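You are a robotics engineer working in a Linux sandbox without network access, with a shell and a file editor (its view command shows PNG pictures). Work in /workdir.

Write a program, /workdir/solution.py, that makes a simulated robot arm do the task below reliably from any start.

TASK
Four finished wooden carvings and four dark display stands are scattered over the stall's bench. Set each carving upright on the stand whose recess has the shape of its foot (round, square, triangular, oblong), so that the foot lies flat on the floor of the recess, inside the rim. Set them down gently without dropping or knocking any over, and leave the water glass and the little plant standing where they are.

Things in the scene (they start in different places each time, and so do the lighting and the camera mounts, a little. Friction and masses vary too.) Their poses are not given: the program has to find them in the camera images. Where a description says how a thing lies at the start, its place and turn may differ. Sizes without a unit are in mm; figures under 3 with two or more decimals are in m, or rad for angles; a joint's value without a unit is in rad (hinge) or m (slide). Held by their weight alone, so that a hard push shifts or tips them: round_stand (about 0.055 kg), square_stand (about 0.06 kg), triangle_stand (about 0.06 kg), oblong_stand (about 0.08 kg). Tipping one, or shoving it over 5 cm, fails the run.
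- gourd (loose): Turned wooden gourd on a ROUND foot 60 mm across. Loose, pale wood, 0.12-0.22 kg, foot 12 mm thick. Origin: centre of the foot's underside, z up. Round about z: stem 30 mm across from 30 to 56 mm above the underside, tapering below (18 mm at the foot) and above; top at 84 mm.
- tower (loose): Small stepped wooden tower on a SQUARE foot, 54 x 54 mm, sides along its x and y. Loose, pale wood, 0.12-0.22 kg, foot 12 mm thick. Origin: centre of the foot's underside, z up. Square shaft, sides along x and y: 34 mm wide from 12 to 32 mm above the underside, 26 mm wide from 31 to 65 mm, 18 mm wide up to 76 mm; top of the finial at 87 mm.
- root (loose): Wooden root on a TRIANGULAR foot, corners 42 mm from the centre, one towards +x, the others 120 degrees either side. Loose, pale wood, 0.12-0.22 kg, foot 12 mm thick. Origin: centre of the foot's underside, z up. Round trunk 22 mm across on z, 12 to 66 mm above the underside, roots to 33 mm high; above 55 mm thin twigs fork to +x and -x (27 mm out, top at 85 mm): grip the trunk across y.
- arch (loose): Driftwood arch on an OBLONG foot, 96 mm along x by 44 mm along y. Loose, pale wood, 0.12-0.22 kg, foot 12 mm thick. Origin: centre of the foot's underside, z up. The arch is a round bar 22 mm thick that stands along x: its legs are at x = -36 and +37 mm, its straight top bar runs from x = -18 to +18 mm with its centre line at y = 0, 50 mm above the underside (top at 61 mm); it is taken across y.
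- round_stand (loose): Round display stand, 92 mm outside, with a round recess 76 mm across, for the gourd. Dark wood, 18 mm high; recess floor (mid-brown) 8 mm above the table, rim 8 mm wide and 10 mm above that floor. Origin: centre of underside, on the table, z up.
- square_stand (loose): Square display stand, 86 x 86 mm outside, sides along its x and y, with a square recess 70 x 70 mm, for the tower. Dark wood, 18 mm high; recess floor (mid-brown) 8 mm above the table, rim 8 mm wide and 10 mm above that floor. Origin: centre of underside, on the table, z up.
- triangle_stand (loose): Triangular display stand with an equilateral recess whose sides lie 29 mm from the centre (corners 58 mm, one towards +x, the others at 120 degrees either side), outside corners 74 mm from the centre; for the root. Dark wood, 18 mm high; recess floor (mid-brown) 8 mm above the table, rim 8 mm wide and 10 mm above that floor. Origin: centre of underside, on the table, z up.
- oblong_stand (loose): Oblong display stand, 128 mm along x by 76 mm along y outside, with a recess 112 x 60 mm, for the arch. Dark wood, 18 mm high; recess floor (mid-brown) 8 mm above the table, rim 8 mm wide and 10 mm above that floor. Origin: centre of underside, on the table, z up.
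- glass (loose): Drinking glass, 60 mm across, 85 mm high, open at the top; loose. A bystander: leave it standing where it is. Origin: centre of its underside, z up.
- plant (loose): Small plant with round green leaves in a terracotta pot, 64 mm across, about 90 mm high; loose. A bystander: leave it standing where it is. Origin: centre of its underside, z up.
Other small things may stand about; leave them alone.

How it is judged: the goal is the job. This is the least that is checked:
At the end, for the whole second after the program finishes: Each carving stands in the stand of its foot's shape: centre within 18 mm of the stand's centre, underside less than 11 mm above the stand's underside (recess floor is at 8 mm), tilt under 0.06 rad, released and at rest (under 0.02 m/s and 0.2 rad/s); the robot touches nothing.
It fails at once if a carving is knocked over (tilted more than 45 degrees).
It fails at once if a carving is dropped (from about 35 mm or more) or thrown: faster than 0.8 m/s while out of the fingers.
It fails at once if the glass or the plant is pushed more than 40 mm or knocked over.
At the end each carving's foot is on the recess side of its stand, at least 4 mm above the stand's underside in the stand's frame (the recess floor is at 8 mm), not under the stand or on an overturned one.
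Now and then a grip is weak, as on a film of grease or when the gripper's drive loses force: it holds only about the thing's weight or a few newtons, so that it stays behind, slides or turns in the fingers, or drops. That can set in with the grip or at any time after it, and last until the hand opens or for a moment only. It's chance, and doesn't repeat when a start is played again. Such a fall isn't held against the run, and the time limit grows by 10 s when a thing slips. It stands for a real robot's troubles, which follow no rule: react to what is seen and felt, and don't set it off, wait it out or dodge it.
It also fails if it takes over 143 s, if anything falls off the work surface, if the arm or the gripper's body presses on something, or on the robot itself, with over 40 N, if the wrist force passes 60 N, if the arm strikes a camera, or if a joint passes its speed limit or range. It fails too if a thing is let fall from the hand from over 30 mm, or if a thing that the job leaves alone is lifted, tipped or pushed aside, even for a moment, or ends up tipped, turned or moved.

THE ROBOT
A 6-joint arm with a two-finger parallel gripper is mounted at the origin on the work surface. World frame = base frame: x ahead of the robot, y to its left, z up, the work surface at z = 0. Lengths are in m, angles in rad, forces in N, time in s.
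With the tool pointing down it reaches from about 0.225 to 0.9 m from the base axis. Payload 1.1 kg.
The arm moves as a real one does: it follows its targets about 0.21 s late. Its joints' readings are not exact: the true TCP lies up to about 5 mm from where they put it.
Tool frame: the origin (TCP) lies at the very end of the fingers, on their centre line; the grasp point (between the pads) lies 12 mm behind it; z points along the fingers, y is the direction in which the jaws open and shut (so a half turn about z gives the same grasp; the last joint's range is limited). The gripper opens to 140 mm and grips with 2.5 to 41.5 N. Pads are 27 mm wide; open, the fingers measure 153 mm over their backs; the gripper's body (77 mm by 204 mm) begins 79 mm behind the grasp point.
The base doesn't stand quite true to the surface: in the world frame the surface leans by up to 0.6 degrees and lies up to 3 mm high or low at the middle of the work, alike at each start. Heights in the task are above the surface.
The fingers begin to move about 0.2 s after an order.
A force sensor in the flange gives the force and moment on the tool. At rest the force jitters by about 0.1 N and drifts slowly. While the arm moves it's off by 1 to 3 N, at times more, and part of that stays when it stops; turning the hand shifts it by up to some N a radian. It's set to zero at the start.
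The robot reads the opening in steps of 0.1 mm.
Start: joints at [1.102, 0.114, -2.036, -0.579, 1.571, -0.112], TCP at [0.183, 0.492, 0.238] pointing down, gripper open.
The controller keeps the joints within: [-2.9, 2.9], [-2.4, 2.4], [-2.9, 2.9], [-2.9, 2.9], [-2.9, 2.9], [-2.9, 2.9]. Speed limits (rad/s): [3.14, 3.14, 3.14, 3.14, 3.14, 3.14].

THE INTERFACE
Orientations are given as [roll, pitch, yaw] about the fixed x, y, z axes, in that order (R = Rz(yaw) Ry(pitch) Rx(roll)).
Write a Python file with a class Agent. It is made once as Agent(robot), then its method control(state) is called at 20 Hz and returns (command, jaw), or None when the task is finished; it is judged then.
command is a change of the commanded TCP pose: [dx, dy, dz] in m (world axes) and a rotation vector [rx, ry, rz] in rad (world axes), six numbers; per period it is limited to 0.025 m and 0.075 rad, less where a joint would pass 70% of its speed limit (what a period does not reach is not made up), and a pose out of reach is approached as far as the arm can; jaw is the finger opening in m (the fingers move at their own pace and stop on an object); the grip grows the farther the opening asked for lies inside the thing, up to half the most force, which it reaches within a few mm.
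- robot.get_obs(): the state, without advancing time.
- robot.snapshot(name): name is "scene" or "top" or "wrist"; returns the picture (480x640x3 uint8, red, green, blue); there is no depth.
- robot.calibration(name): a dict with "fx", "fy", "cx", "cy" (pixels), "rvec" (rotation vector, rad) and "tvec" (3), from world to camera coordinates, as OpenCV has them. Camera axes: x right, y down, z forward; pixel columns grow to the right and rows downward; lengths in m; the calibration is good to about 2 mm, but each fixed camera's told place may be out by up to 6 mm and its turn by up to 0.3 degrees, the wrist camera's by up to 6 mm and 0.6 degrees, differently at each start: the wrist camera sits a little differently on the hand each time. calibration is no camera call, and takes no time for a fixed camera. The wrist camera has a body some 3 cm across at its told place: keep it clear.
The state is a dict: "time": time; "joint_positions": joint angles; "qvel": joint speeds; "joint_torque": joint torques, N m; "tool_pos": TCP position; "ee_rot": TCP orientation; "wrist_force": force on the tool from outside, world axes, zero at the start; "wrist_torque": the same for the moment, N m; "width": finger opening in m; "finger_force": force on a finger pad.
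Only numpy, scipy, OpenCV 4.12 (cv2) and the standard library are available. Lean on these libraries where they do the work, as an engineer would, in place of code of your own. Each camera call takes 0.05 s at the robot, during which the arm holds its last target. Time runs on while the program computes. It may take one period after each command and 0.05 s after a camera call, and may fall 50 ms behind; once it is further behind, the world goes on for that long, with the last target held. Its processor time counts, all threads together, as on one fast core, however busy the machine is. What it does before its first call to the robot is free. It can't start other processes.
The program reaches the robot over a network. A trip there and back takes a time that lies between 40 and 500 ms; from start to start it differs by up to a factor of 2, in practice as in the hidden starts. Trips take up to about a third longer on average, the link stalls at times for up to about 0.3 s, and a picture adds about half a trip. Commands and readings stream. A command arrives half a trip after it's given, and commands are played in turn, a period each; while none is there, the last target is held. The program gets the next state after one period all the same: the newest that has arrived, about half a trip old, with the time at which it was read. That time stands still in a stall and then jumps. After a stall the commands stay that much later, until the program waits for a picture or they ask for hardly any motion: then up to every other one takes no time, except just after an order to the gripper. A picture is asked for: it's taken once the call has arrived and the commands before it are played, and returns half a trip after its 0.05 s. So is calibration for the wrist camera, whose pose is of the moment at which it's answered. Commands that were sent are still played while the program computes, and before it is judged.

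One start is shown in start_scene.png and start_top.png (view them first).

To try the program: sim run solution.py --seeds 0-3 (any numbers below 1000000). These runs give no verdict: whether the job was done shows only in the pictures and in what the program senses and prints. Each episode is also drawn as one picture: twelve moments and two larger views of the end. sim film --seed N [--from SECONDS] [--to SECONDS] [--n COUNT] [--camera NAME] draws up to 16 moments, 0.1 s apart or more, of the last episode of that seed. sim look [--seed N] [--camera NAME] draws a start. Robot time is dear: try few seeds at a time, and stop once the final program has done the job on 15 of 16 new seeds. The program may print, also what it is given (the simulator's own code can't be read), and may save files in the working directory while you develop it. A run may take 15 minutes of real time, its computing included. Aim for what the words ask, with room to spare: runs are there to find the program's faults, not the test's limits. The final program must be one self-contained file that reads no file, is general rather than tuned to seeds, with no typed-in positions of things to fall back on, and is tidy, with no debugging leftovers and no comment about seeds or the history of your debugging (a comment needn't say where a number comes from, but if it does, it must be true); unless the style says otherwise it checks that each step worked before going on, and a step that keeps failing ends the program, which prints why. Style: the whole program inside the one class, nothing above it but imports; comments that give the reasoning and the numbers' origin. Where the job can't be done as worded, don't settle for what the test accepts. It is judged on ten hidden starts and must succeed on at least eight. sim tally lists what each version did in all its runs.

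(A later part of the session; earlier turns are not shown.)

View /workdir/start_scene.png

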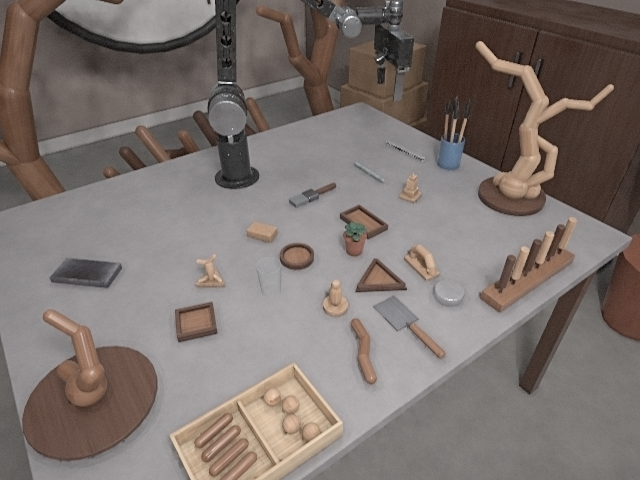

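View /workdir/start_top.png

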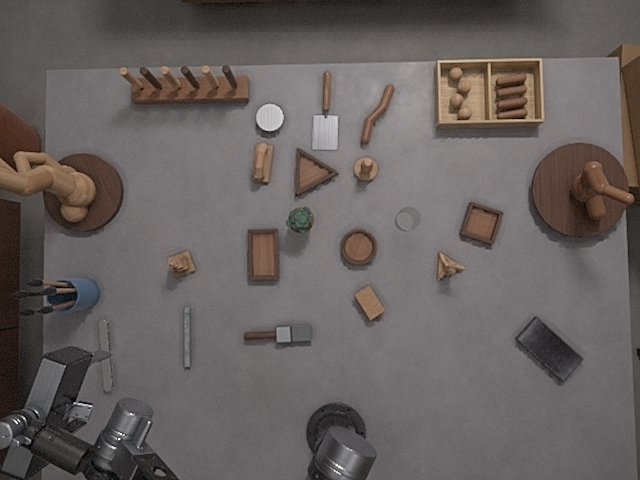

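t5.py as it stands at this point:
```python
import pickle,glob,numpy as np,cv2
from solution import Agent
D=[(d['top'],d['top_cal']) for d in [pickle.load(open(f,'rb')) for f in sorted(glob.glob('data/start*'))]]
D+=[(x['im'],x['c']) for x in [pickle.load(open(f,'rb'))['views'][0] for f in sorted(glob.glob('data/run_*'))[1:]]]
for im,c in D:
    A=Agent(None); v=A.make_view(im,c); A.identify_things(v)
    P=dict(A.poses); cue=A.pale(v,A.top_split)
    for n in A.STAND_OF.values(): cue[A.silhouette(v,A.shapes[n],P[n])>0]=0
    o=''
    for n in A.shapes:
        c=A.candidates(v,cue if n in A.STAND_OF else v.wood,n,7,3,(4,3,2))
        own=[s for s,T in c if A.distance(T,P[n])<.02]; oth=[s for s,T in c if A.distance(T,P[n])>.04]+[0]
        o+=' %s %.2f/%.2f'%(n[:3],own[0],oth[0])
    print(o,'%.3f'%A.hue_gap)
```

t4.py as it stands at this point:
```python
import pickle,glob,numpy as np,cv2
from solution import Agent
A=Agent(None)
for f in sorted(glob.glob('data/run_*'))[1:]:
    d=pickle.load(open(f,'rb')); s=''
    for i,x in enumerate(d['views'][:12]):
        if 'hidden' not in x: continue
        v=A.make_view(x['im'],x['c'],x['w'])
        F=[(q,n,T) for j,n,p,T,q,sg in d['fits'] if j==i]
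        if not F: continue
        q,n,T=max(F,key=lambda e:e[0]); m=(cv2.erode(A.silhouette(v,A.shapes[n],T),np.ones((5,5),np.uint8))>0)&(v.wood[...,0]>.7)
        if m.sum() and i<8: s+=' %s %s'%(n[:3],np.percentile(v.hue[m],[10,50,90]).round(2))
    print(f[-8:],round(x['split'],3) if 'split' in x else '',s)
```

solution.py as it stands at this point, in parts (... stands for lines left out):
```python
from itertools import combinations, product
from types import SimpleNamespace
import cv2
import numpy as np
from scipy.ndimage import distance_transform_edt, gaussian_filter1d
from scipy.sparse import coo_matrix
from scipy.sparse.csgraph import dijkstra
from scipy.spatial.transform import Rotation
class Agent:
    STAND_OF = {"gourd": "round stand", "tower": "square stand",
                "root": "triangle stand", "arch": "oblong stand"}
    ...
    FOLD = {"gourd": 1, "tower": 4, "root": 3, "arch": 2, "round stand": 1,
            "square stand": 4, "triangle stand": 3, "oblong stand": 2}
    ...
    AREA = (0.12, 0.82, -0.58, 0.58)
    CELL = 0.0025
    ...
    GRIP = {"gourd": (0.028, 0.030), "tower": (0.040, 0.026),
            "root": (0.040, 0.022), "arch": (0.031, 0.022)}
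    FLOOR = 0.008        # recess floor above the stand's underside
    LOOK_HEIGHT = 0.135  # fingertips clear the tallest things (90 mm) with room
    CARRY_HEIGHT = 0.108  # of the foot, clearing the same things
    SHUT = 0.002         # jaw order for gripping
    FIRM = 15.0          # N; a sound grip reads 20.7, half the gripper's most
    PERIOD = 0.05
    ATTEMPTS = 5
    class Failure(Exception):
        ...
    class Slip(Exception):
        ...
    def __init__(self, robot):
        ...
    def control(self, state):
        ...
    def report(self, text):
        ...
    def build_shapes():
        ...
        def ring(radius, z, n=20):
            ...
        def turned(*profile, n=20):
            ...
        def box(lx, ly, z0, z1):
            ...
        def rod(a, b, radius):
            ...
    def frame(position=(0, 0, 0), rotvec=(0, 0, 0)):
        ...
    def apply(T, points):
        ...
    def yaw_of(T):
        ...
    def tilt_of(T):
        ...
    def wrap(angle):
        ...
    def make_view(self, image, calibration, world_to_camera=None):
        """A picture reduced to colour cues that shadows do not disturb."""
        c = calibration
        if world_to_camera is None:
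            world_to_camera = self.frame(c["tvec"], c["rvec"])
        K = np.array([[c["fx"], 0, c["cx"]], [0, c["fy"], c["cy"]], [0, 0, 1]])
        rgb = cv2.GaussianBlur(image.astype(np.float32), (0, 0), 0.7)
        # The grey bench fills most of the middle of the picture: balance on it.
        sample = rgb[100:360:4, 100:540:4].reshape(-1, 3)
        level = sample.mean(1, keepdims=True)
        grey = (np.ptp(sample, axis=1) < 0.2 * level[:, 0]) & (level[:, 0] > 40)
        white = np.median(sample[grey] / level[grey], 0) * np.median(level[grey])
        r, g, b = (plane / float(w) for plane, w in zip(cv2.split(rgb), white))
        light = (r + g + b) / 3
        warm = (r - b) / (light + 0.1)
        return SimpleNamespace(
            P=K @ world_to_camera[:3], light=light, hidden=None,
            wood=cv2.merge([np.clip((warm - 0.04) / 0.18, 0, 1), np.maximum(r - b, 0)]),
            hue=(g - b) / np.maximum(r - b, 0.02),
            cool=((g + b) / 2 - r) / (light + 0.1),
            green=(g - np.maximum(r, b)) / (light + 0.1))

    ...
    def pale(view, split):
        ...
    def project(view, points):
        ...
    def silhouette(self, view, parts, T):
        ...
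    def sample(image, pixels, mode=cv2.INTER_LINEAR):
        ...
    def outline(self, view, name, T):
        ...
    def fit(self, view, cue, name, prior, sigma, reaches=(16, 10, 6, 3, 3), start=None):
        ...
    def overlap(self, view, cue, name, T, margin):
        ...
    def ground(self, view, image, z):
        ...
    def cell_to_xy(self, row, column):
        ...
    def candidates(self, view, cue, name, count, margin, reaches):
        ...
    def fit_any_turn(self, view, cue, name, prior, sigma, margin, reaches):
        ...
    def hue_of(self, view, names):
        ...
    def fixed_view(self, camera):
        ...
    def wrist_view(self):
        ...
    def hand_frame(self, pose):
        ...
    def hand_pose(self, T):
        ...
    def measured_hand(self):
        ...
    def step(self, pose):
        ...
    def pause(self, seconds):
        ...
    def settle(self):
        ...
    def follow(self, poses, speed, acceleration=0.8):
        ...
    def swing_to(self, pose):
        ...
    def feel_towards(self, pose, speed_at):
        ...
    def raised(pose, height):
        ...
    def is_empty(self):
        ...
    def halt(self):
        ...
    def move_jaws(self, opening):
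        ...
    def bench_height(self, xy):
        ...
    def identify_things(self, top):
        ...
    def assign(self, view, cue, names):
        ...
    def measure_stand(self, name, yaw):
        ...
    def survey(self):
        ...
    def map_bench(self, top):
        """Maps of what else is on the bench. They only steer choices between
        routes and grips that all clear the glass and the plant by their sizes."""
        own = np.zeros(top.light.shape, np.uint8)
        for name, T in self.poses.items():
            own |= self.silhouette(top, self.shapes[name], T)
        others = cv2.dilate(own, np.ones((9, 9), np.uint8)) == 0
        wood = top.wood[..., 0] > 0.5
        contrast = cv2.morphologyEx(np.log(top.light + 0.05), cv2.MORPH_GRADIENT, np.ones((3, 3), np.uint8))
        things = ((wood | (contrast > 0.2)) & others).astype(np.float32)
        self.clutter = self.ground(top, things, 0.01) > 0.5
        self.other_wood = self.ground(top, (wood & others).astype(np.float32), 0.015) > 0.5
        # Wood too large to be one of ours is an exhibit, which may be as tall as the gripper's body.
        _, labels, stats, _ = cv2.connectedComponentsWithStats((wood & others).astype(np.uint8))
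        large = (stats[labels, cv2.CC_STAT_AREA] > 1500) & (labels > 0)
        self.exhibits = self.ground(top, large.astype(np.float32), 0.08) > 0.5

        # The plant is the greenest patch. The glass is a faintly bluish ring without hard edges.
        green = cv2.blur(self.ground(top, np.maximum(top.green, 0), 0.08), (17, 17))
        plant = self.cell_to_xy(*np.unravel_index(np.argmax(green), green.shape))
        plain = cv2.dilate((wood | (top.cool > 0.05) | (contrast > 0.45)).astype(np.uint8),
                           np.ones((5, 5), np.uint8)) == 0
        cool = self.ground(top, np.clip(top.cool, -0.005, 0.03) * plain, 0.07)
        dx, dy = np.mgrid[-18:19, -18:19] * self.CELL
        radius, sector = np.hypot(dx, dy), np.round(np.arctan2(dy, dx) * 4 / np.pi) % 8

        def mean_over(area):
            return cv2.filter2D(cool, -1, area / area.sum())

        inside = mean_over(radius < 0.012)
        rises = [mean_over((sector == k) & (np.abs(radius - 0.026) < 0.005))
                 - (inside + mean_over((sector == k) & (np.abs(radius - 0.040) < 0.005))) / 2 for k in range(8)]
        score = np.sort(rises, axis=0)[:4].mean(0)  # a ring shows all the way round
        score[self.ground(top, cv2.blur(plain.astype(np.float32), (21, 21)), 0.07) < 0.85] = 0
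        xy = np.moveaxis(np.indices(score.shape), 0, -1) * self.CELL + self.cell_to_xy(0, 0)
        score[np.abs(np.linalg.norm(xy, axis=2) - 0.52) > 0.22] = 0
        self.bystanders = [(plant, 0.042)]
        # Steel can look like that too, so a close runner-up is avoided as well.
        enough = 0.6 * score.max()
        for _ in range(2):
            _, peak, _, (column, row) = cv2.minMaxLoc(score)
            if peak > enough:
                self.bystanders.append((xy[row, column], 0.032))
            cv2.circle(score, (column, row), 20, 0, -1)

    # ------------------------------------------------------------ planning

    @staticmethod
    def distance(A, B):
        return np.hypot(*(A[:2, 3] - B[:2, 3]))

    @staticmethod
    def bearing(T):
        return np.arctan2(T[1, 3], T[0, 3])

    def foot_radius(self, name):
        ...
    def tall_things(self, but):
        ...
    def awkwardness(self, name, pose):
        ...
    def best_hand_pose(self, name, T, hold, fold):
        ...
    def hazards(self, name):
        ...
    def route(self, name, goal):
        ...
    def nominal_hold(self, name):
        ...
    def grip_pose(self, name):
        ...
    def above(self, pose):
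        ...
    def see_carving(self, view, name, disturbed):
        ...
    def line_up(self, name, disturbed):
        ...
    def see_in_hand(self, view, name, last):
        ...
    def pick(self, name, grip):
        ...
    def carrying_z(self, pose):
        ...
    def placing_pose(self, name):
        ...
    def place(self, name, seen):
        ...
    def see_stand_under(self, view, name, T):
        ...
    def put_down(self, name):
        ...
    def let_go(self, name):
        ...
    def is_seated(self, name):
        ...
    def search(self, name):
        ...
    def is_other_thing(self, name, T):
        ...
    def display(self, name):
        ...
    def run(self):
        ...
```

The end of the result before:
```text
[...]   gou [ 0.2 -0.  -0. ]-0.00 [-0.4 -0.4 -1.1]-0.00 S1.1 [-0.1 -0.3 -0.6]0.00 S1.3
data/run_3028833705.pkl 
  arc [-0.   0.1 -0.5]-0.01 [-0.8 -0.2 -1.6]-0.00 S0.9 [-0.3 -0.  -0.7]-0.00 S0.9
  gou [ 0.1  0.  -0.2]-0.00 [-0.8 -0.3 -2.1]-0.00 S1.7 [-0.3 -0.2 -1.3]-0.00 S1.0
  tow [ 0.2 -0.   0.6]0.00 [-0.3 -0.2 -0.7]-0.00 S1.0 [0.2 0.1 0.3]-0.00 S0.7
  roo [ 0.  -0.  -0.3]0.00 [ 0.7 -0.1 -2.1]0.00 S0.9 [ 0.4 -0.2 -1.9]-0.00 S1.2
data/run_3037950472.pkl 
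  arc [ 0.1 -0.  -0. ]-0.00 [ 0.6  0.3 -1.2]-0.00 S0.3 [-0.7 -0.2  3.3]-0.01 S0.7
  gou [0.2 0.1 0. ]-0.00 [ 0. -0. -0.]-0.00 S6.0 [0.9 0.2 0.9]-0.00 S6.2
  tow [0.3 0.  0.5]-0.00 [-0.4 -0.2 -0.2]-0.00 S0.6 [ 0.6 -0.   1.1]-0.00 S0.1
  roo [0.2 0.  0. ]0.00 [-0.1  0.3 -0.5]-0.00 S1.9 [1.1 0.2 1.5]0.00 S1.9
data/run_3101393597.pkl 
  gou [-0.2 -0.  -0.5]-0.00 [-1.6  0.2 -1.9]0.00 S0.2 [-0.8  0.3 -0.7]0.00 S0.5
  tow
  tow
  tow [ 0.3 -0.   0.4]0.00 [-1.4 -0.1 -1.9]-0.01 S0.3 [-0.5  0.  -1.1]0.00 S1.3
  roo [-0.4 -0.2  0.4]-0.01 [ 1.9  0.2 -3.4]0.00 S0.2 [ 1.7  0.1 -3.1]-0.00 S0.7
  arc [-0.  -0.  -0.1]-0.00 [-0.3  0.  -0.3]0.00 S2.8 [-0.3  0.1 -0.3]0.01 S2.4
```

```bash
cd /workdir; python3 - <<'E'
s=open('solution.py').read()
i=s.index("        # The plant is the greenest patch."); j=s.index("    # ------------------------------------------------------------ planning")
s=s[:i]+'''        # The plant is the greenest patch.
        green = cv2.blur(self.ground(top, np.maximum(top.green, 0), 0.08), (17, 17))
        plant = self.cell_to_xy(*np.unravel_index(np.argmax(green), green.shape))
        self.bystanders = [(plant, 0.042)] + [(glass, 0.032) for glass in self.find_glass(top)]

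    def find_glass(self, top):
        """The glass shows as a faintly bluish wall inside a thin bright rim. Steel
        can look a little like that, so a close runner-up is returned as well."""
        dx, dy = np.mgrid[-18:19, -18:19] * self.CELL
        radius, sector = np.hypot(dx, dy), np.round(np.arctan2(dy, dx) * 4 / np.pi) % 8

        def ring_strength(image, inner, middle, outer, width):
            """How far the middle circle stands out from the other two, in its four weakest eighths."""
            flat = self.ground(top, image, 0.08)
            rises = []
            for k in range(8):
                a, b, c = ((sector == k) & (np.abs(radius - r) < width) for r in (inner, middle, outer))
                rises.append(cv2.filter2D(flat, -1, b / b.sum() - a / a.sum() / 2 - c / c.sum() / 2))
            return np.maximum(np.sort(rises, axis=0)[:4].mean(0), 0)

        score = (ring_strength(np.clip(top.cool, -0.005, 0.03), 0.008, 0.026, 0.040, 0.005)
                 * ring_strength(np.log(top.light + 0.05), 0.023, 0.029, 0.035, 0.002))
        score[cv2.blur(self.ground(top, top.wood[..., 0], 0.08), (17, 17)) > 0.1] = 0
        enough = 0.5 * score.max()
        places = []
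        for _ in range(2):
            _, peak, _, (column, row) = cv2.minMaxLoc(score)
            if peak > enough:
                places.append(self.cell_to_xy(row, column))
            cv2.circle(score, (column, row), 20, 0, -1)
        return places

'''+s[j:]
open('solution.py','w').write(s)
E
cat > t8.py <<'E'
import pickle,glob,numpy as np,cv2
from solution import Agent
D=[(d['top'],d['top_cal']) for d in [pickle.load(open(f,'rb')) for f in sorted(glob.glob('data/start*'))]]
D+=[(x['im'],x['c']) for x in [pickle.load(open(f,'rb'))['views'][0] for f in sorted(glob.glob('data/run_*'))[1:]]]
out=[]
for im,c in D:
    A=Agent(None); v=A.make_view(im,c); g=A.find_glass(v); print(len(g),end=' ')
    for k,p in enumerate(g):
        x=cv2.resize(cv2.getRectSubPix(im,(64,64),tuple(A.project(v,np.r_[p,.08][None])[0].tolist())),(160,160),interpolation=2); cv2.putText(x,str(k),(2,14),0,.5,(255,255,0)); out.append(x)
while len(out)%10: out.append(out[0]*0)
cv2.imwrite('o.png',np.vstack([np.hstack(out[i:i+10]) for i in range(0,len(out),10)])[...,::-1])
E
python3 t8.py
```

View /workdir/o.png

```text
1 1 1 1 1 2 2 2 2 1 2 2 2 2 1 1 1 1 2 1 1 2 1 2 1 2 1 1 2 1 2 1 1
```

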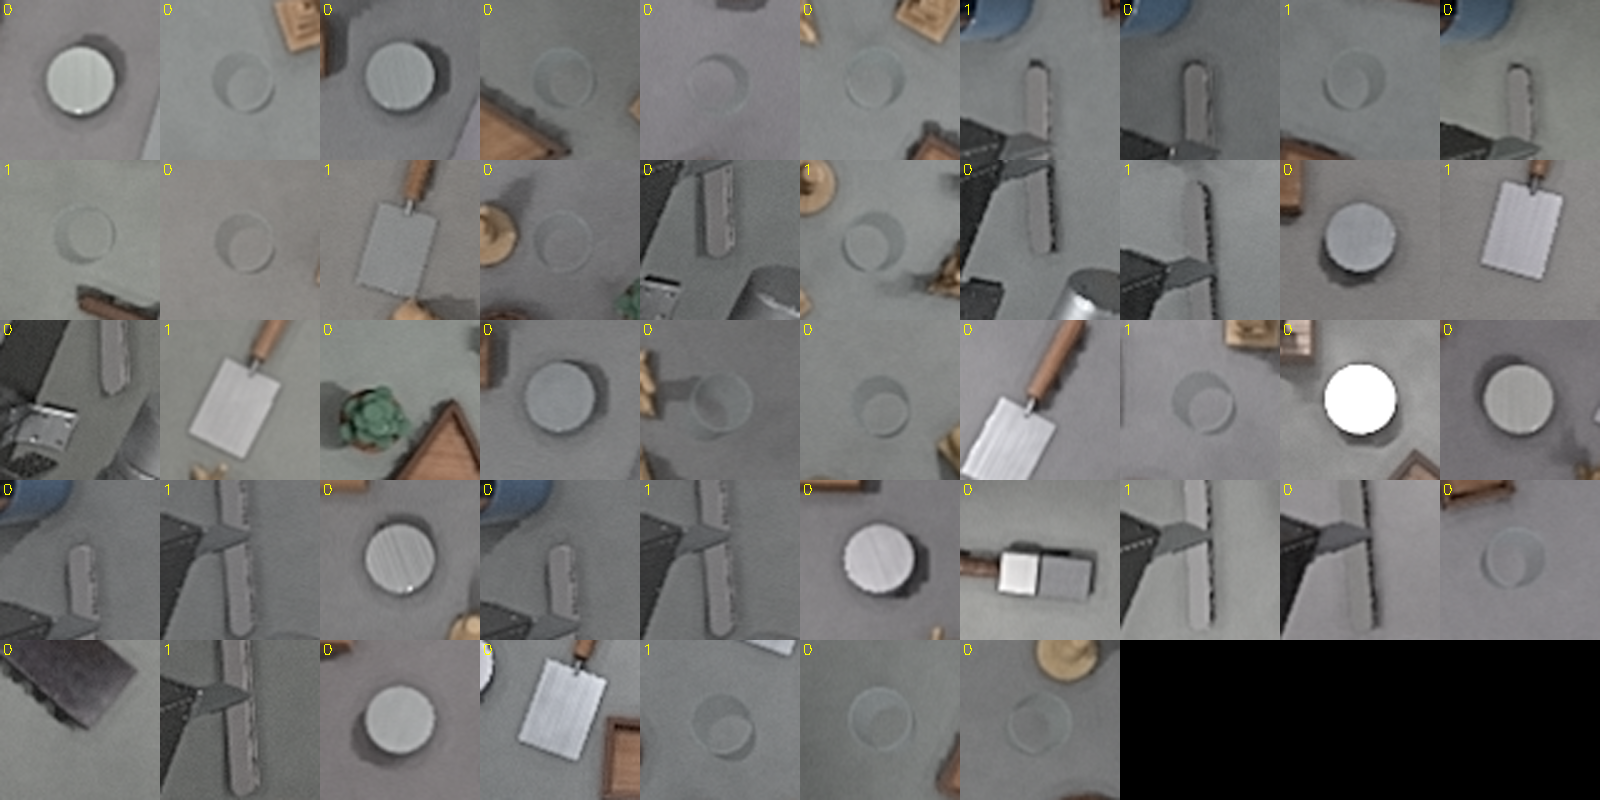

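```bash
cd /workdir; python3 - <<'E'
s=open('solution.py').read()
s=s.replace('''        score[cv2.blur(self.ground(top, top.wood[..., 0], 0.08), (17, 17)) > 0.1] = 0
''','''        # Solid things have much harder edges than glass.
        disc = radius < 0.033
        hardness = cv2.filter2D(self.ground(top, np.minimum(top.contrast, 0.5), 0.08), -1, disc / disc.sum())
        score /= (hardness + 0.02) ** 3
''')
s=s.replace("light=light, hidden=None,","light=light, hidden=None,\n            contrast=cv2.morphologyEx(np.log(light + 0.05), cv2.MORPH_GRADIENT, np.ones((3, 3), np.uint8)),")
s=s.replace("        contrast = cv2.morphologyEx(np.log(top.light + 0.05), cv2.MORPH_GRADIENT, np.ones((3, 3), np.uint8))\n","").replace("(contrast > 0.2)","(top.contrast > 0.2)")
open('solution.py','w').write(s)
E
python3 t8.py
```

View /workdir/o.png

```text
2 1 2 1 1 1 2 2 2 1 2 2 2 2 2 1 1 1 1 1 1 2 2 2 1 2 2 1 2 1 1 1 1
```

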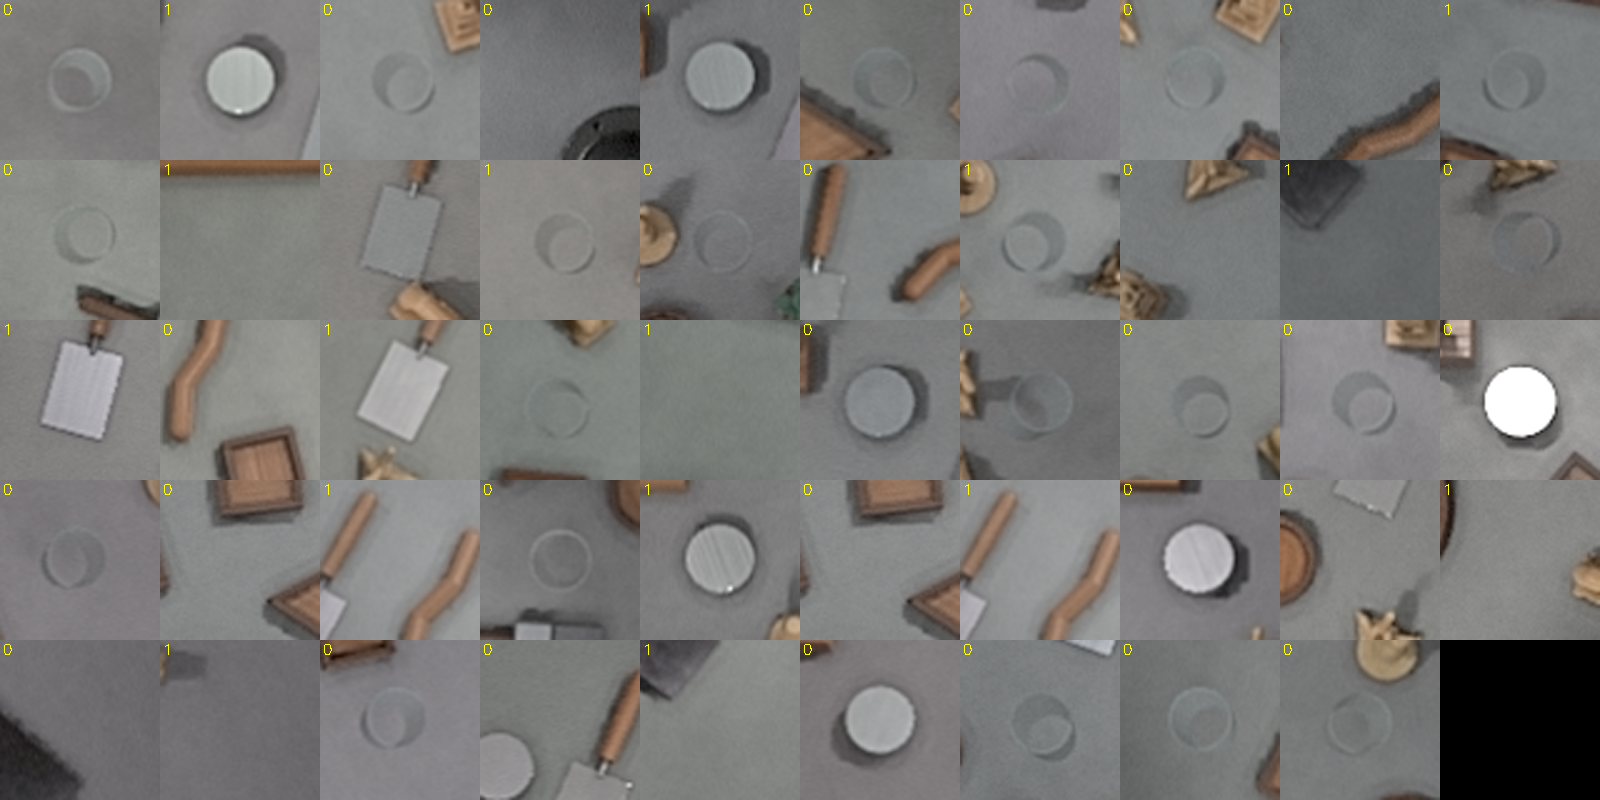

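```bash
cd /workdir; python3 - <<'E'
s=open('solution.py').read()
i=s.index("    def find_glass"); j=s.index("        places = []\n        for _ in range(2):")
s=s[:i]+'''    def find_glass(self, top):
        """The glass shows as faint edges that follow the circle of its rim. A close
        runner-up is returned as well."""
        flat = self.ground(top, np.log(top.light + 0.05), 0.085)
        slope = cv2.Sobel(flat, -1, 0, 1, scale=1 / 8) + 1j * cv2.Sobel(flat, -1, 1, 0, scale=1 / 8)
        # Squaring drops an edge's sign. Noise counts for little, and solid things' hard edges for nothing.
        edges = slope ** 2 / (np.abs(slope) ** 2 + 0.008 ** 2)
        edges *= cv2.dilate(np.abs(slope), np.ones((5, 5), np.uint8)) < 0.05
        dx, dy = np.mgrid[-14:15, -14:15] * self.CELL
        rim = (np.abs(np.hypot(dx, dy) - 0.029) < 0.003) * np.exp(2j * np.arctan2(dy, dx))
        score = cv2.filter2D(edges.real, -1, rim.real) + cv2.filter2D(edges.imag, -1, rim.imag)
        enough = 0.8 * score.max()
'''+s[j:]
s=s.replace("            cool=((g + b) / 2 - r) / (light + 0.1),\n","")
open('solution.py','w').write(s)
E
python3 t8.py
```

View /workdir/o.png

```text
2 2 2 2 2 2 2 2 2 2 2 2 2 2 2 2 2 2 1 2 2 2 1 2 2 2 2 1 2 1 2 2 1
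```

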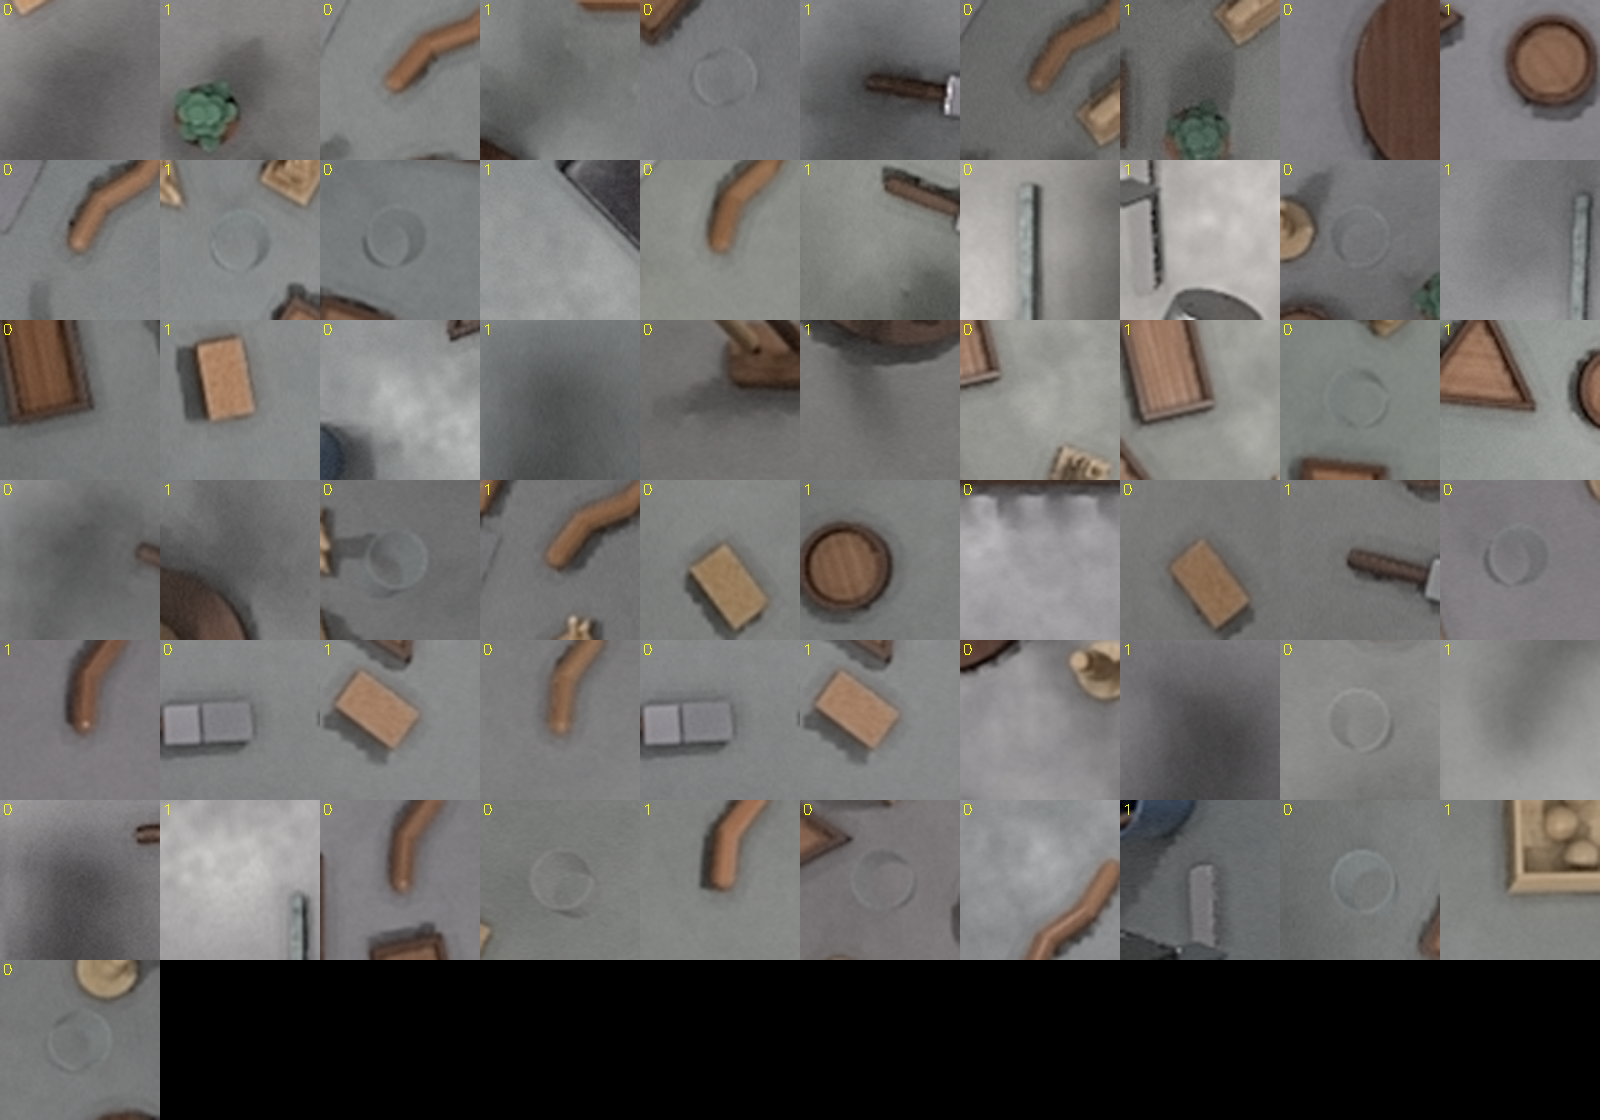

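```bash
cd /workdir; python3 - <<'E'
s=open('solution.py').read()
i=s.index("        slope = cv2.Sobel"); j=s.index("        places = []\n        for _ in range(2):")
s=s[:i]+'''        solid = self.ground(top, ((top.contrast > 0.2) | (top.wood[..., 0] > 0.5)).astype(np.float32), 0.085) > 0
        fine = flat - cv2.GaussianBlur(flat, (0, 0), 1.5)  # without the soft shadows
        slope = cv2.Sobel(fine, -1, 0, 1, scale=1 / 8) + 1j * cv2.Sobel(fine, -1, 1, 0, scale=1 / 8)
        # Squaring drops an edge's sign. Noise counts for little, and the edges of solid things for nothing.
        edges = slope ** 2 / (np.abs(slope) ** 2 + 0.005 ** 2)
        edges *= cv2.dilate(solid.astype(np.uint8), np.ones((7, 7), np.uint8)) == 0
        dx, dy = np.mgrid[-14:15, -14:15] * self.CELL
        rim = (np.abs(np.hypot(dx, dy) - 0.029) < 0.004) * np.exp(2j * np.arctan2(dy, dx))
        score = cv2.filter2D(edges.real, -1, rim.real) + cv2.filter2D(edges.imag, -1, rim.imag)
        score[cv2.blur(solid.astype(np.float32), (17, 17)) > 0.1] = 0
        enough = 0.8 * score.max()
'''+s[j:]
open('solution.py','w').write(s)
E
python3 t8.py
```

View /workdir/o.png

```text
1 1 1 1 1 1 1 1 1 1 1 1 1 1 1 1 1 1 1 1 1 1 1 1 1 1 2 1 1 1 1 1 1
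```

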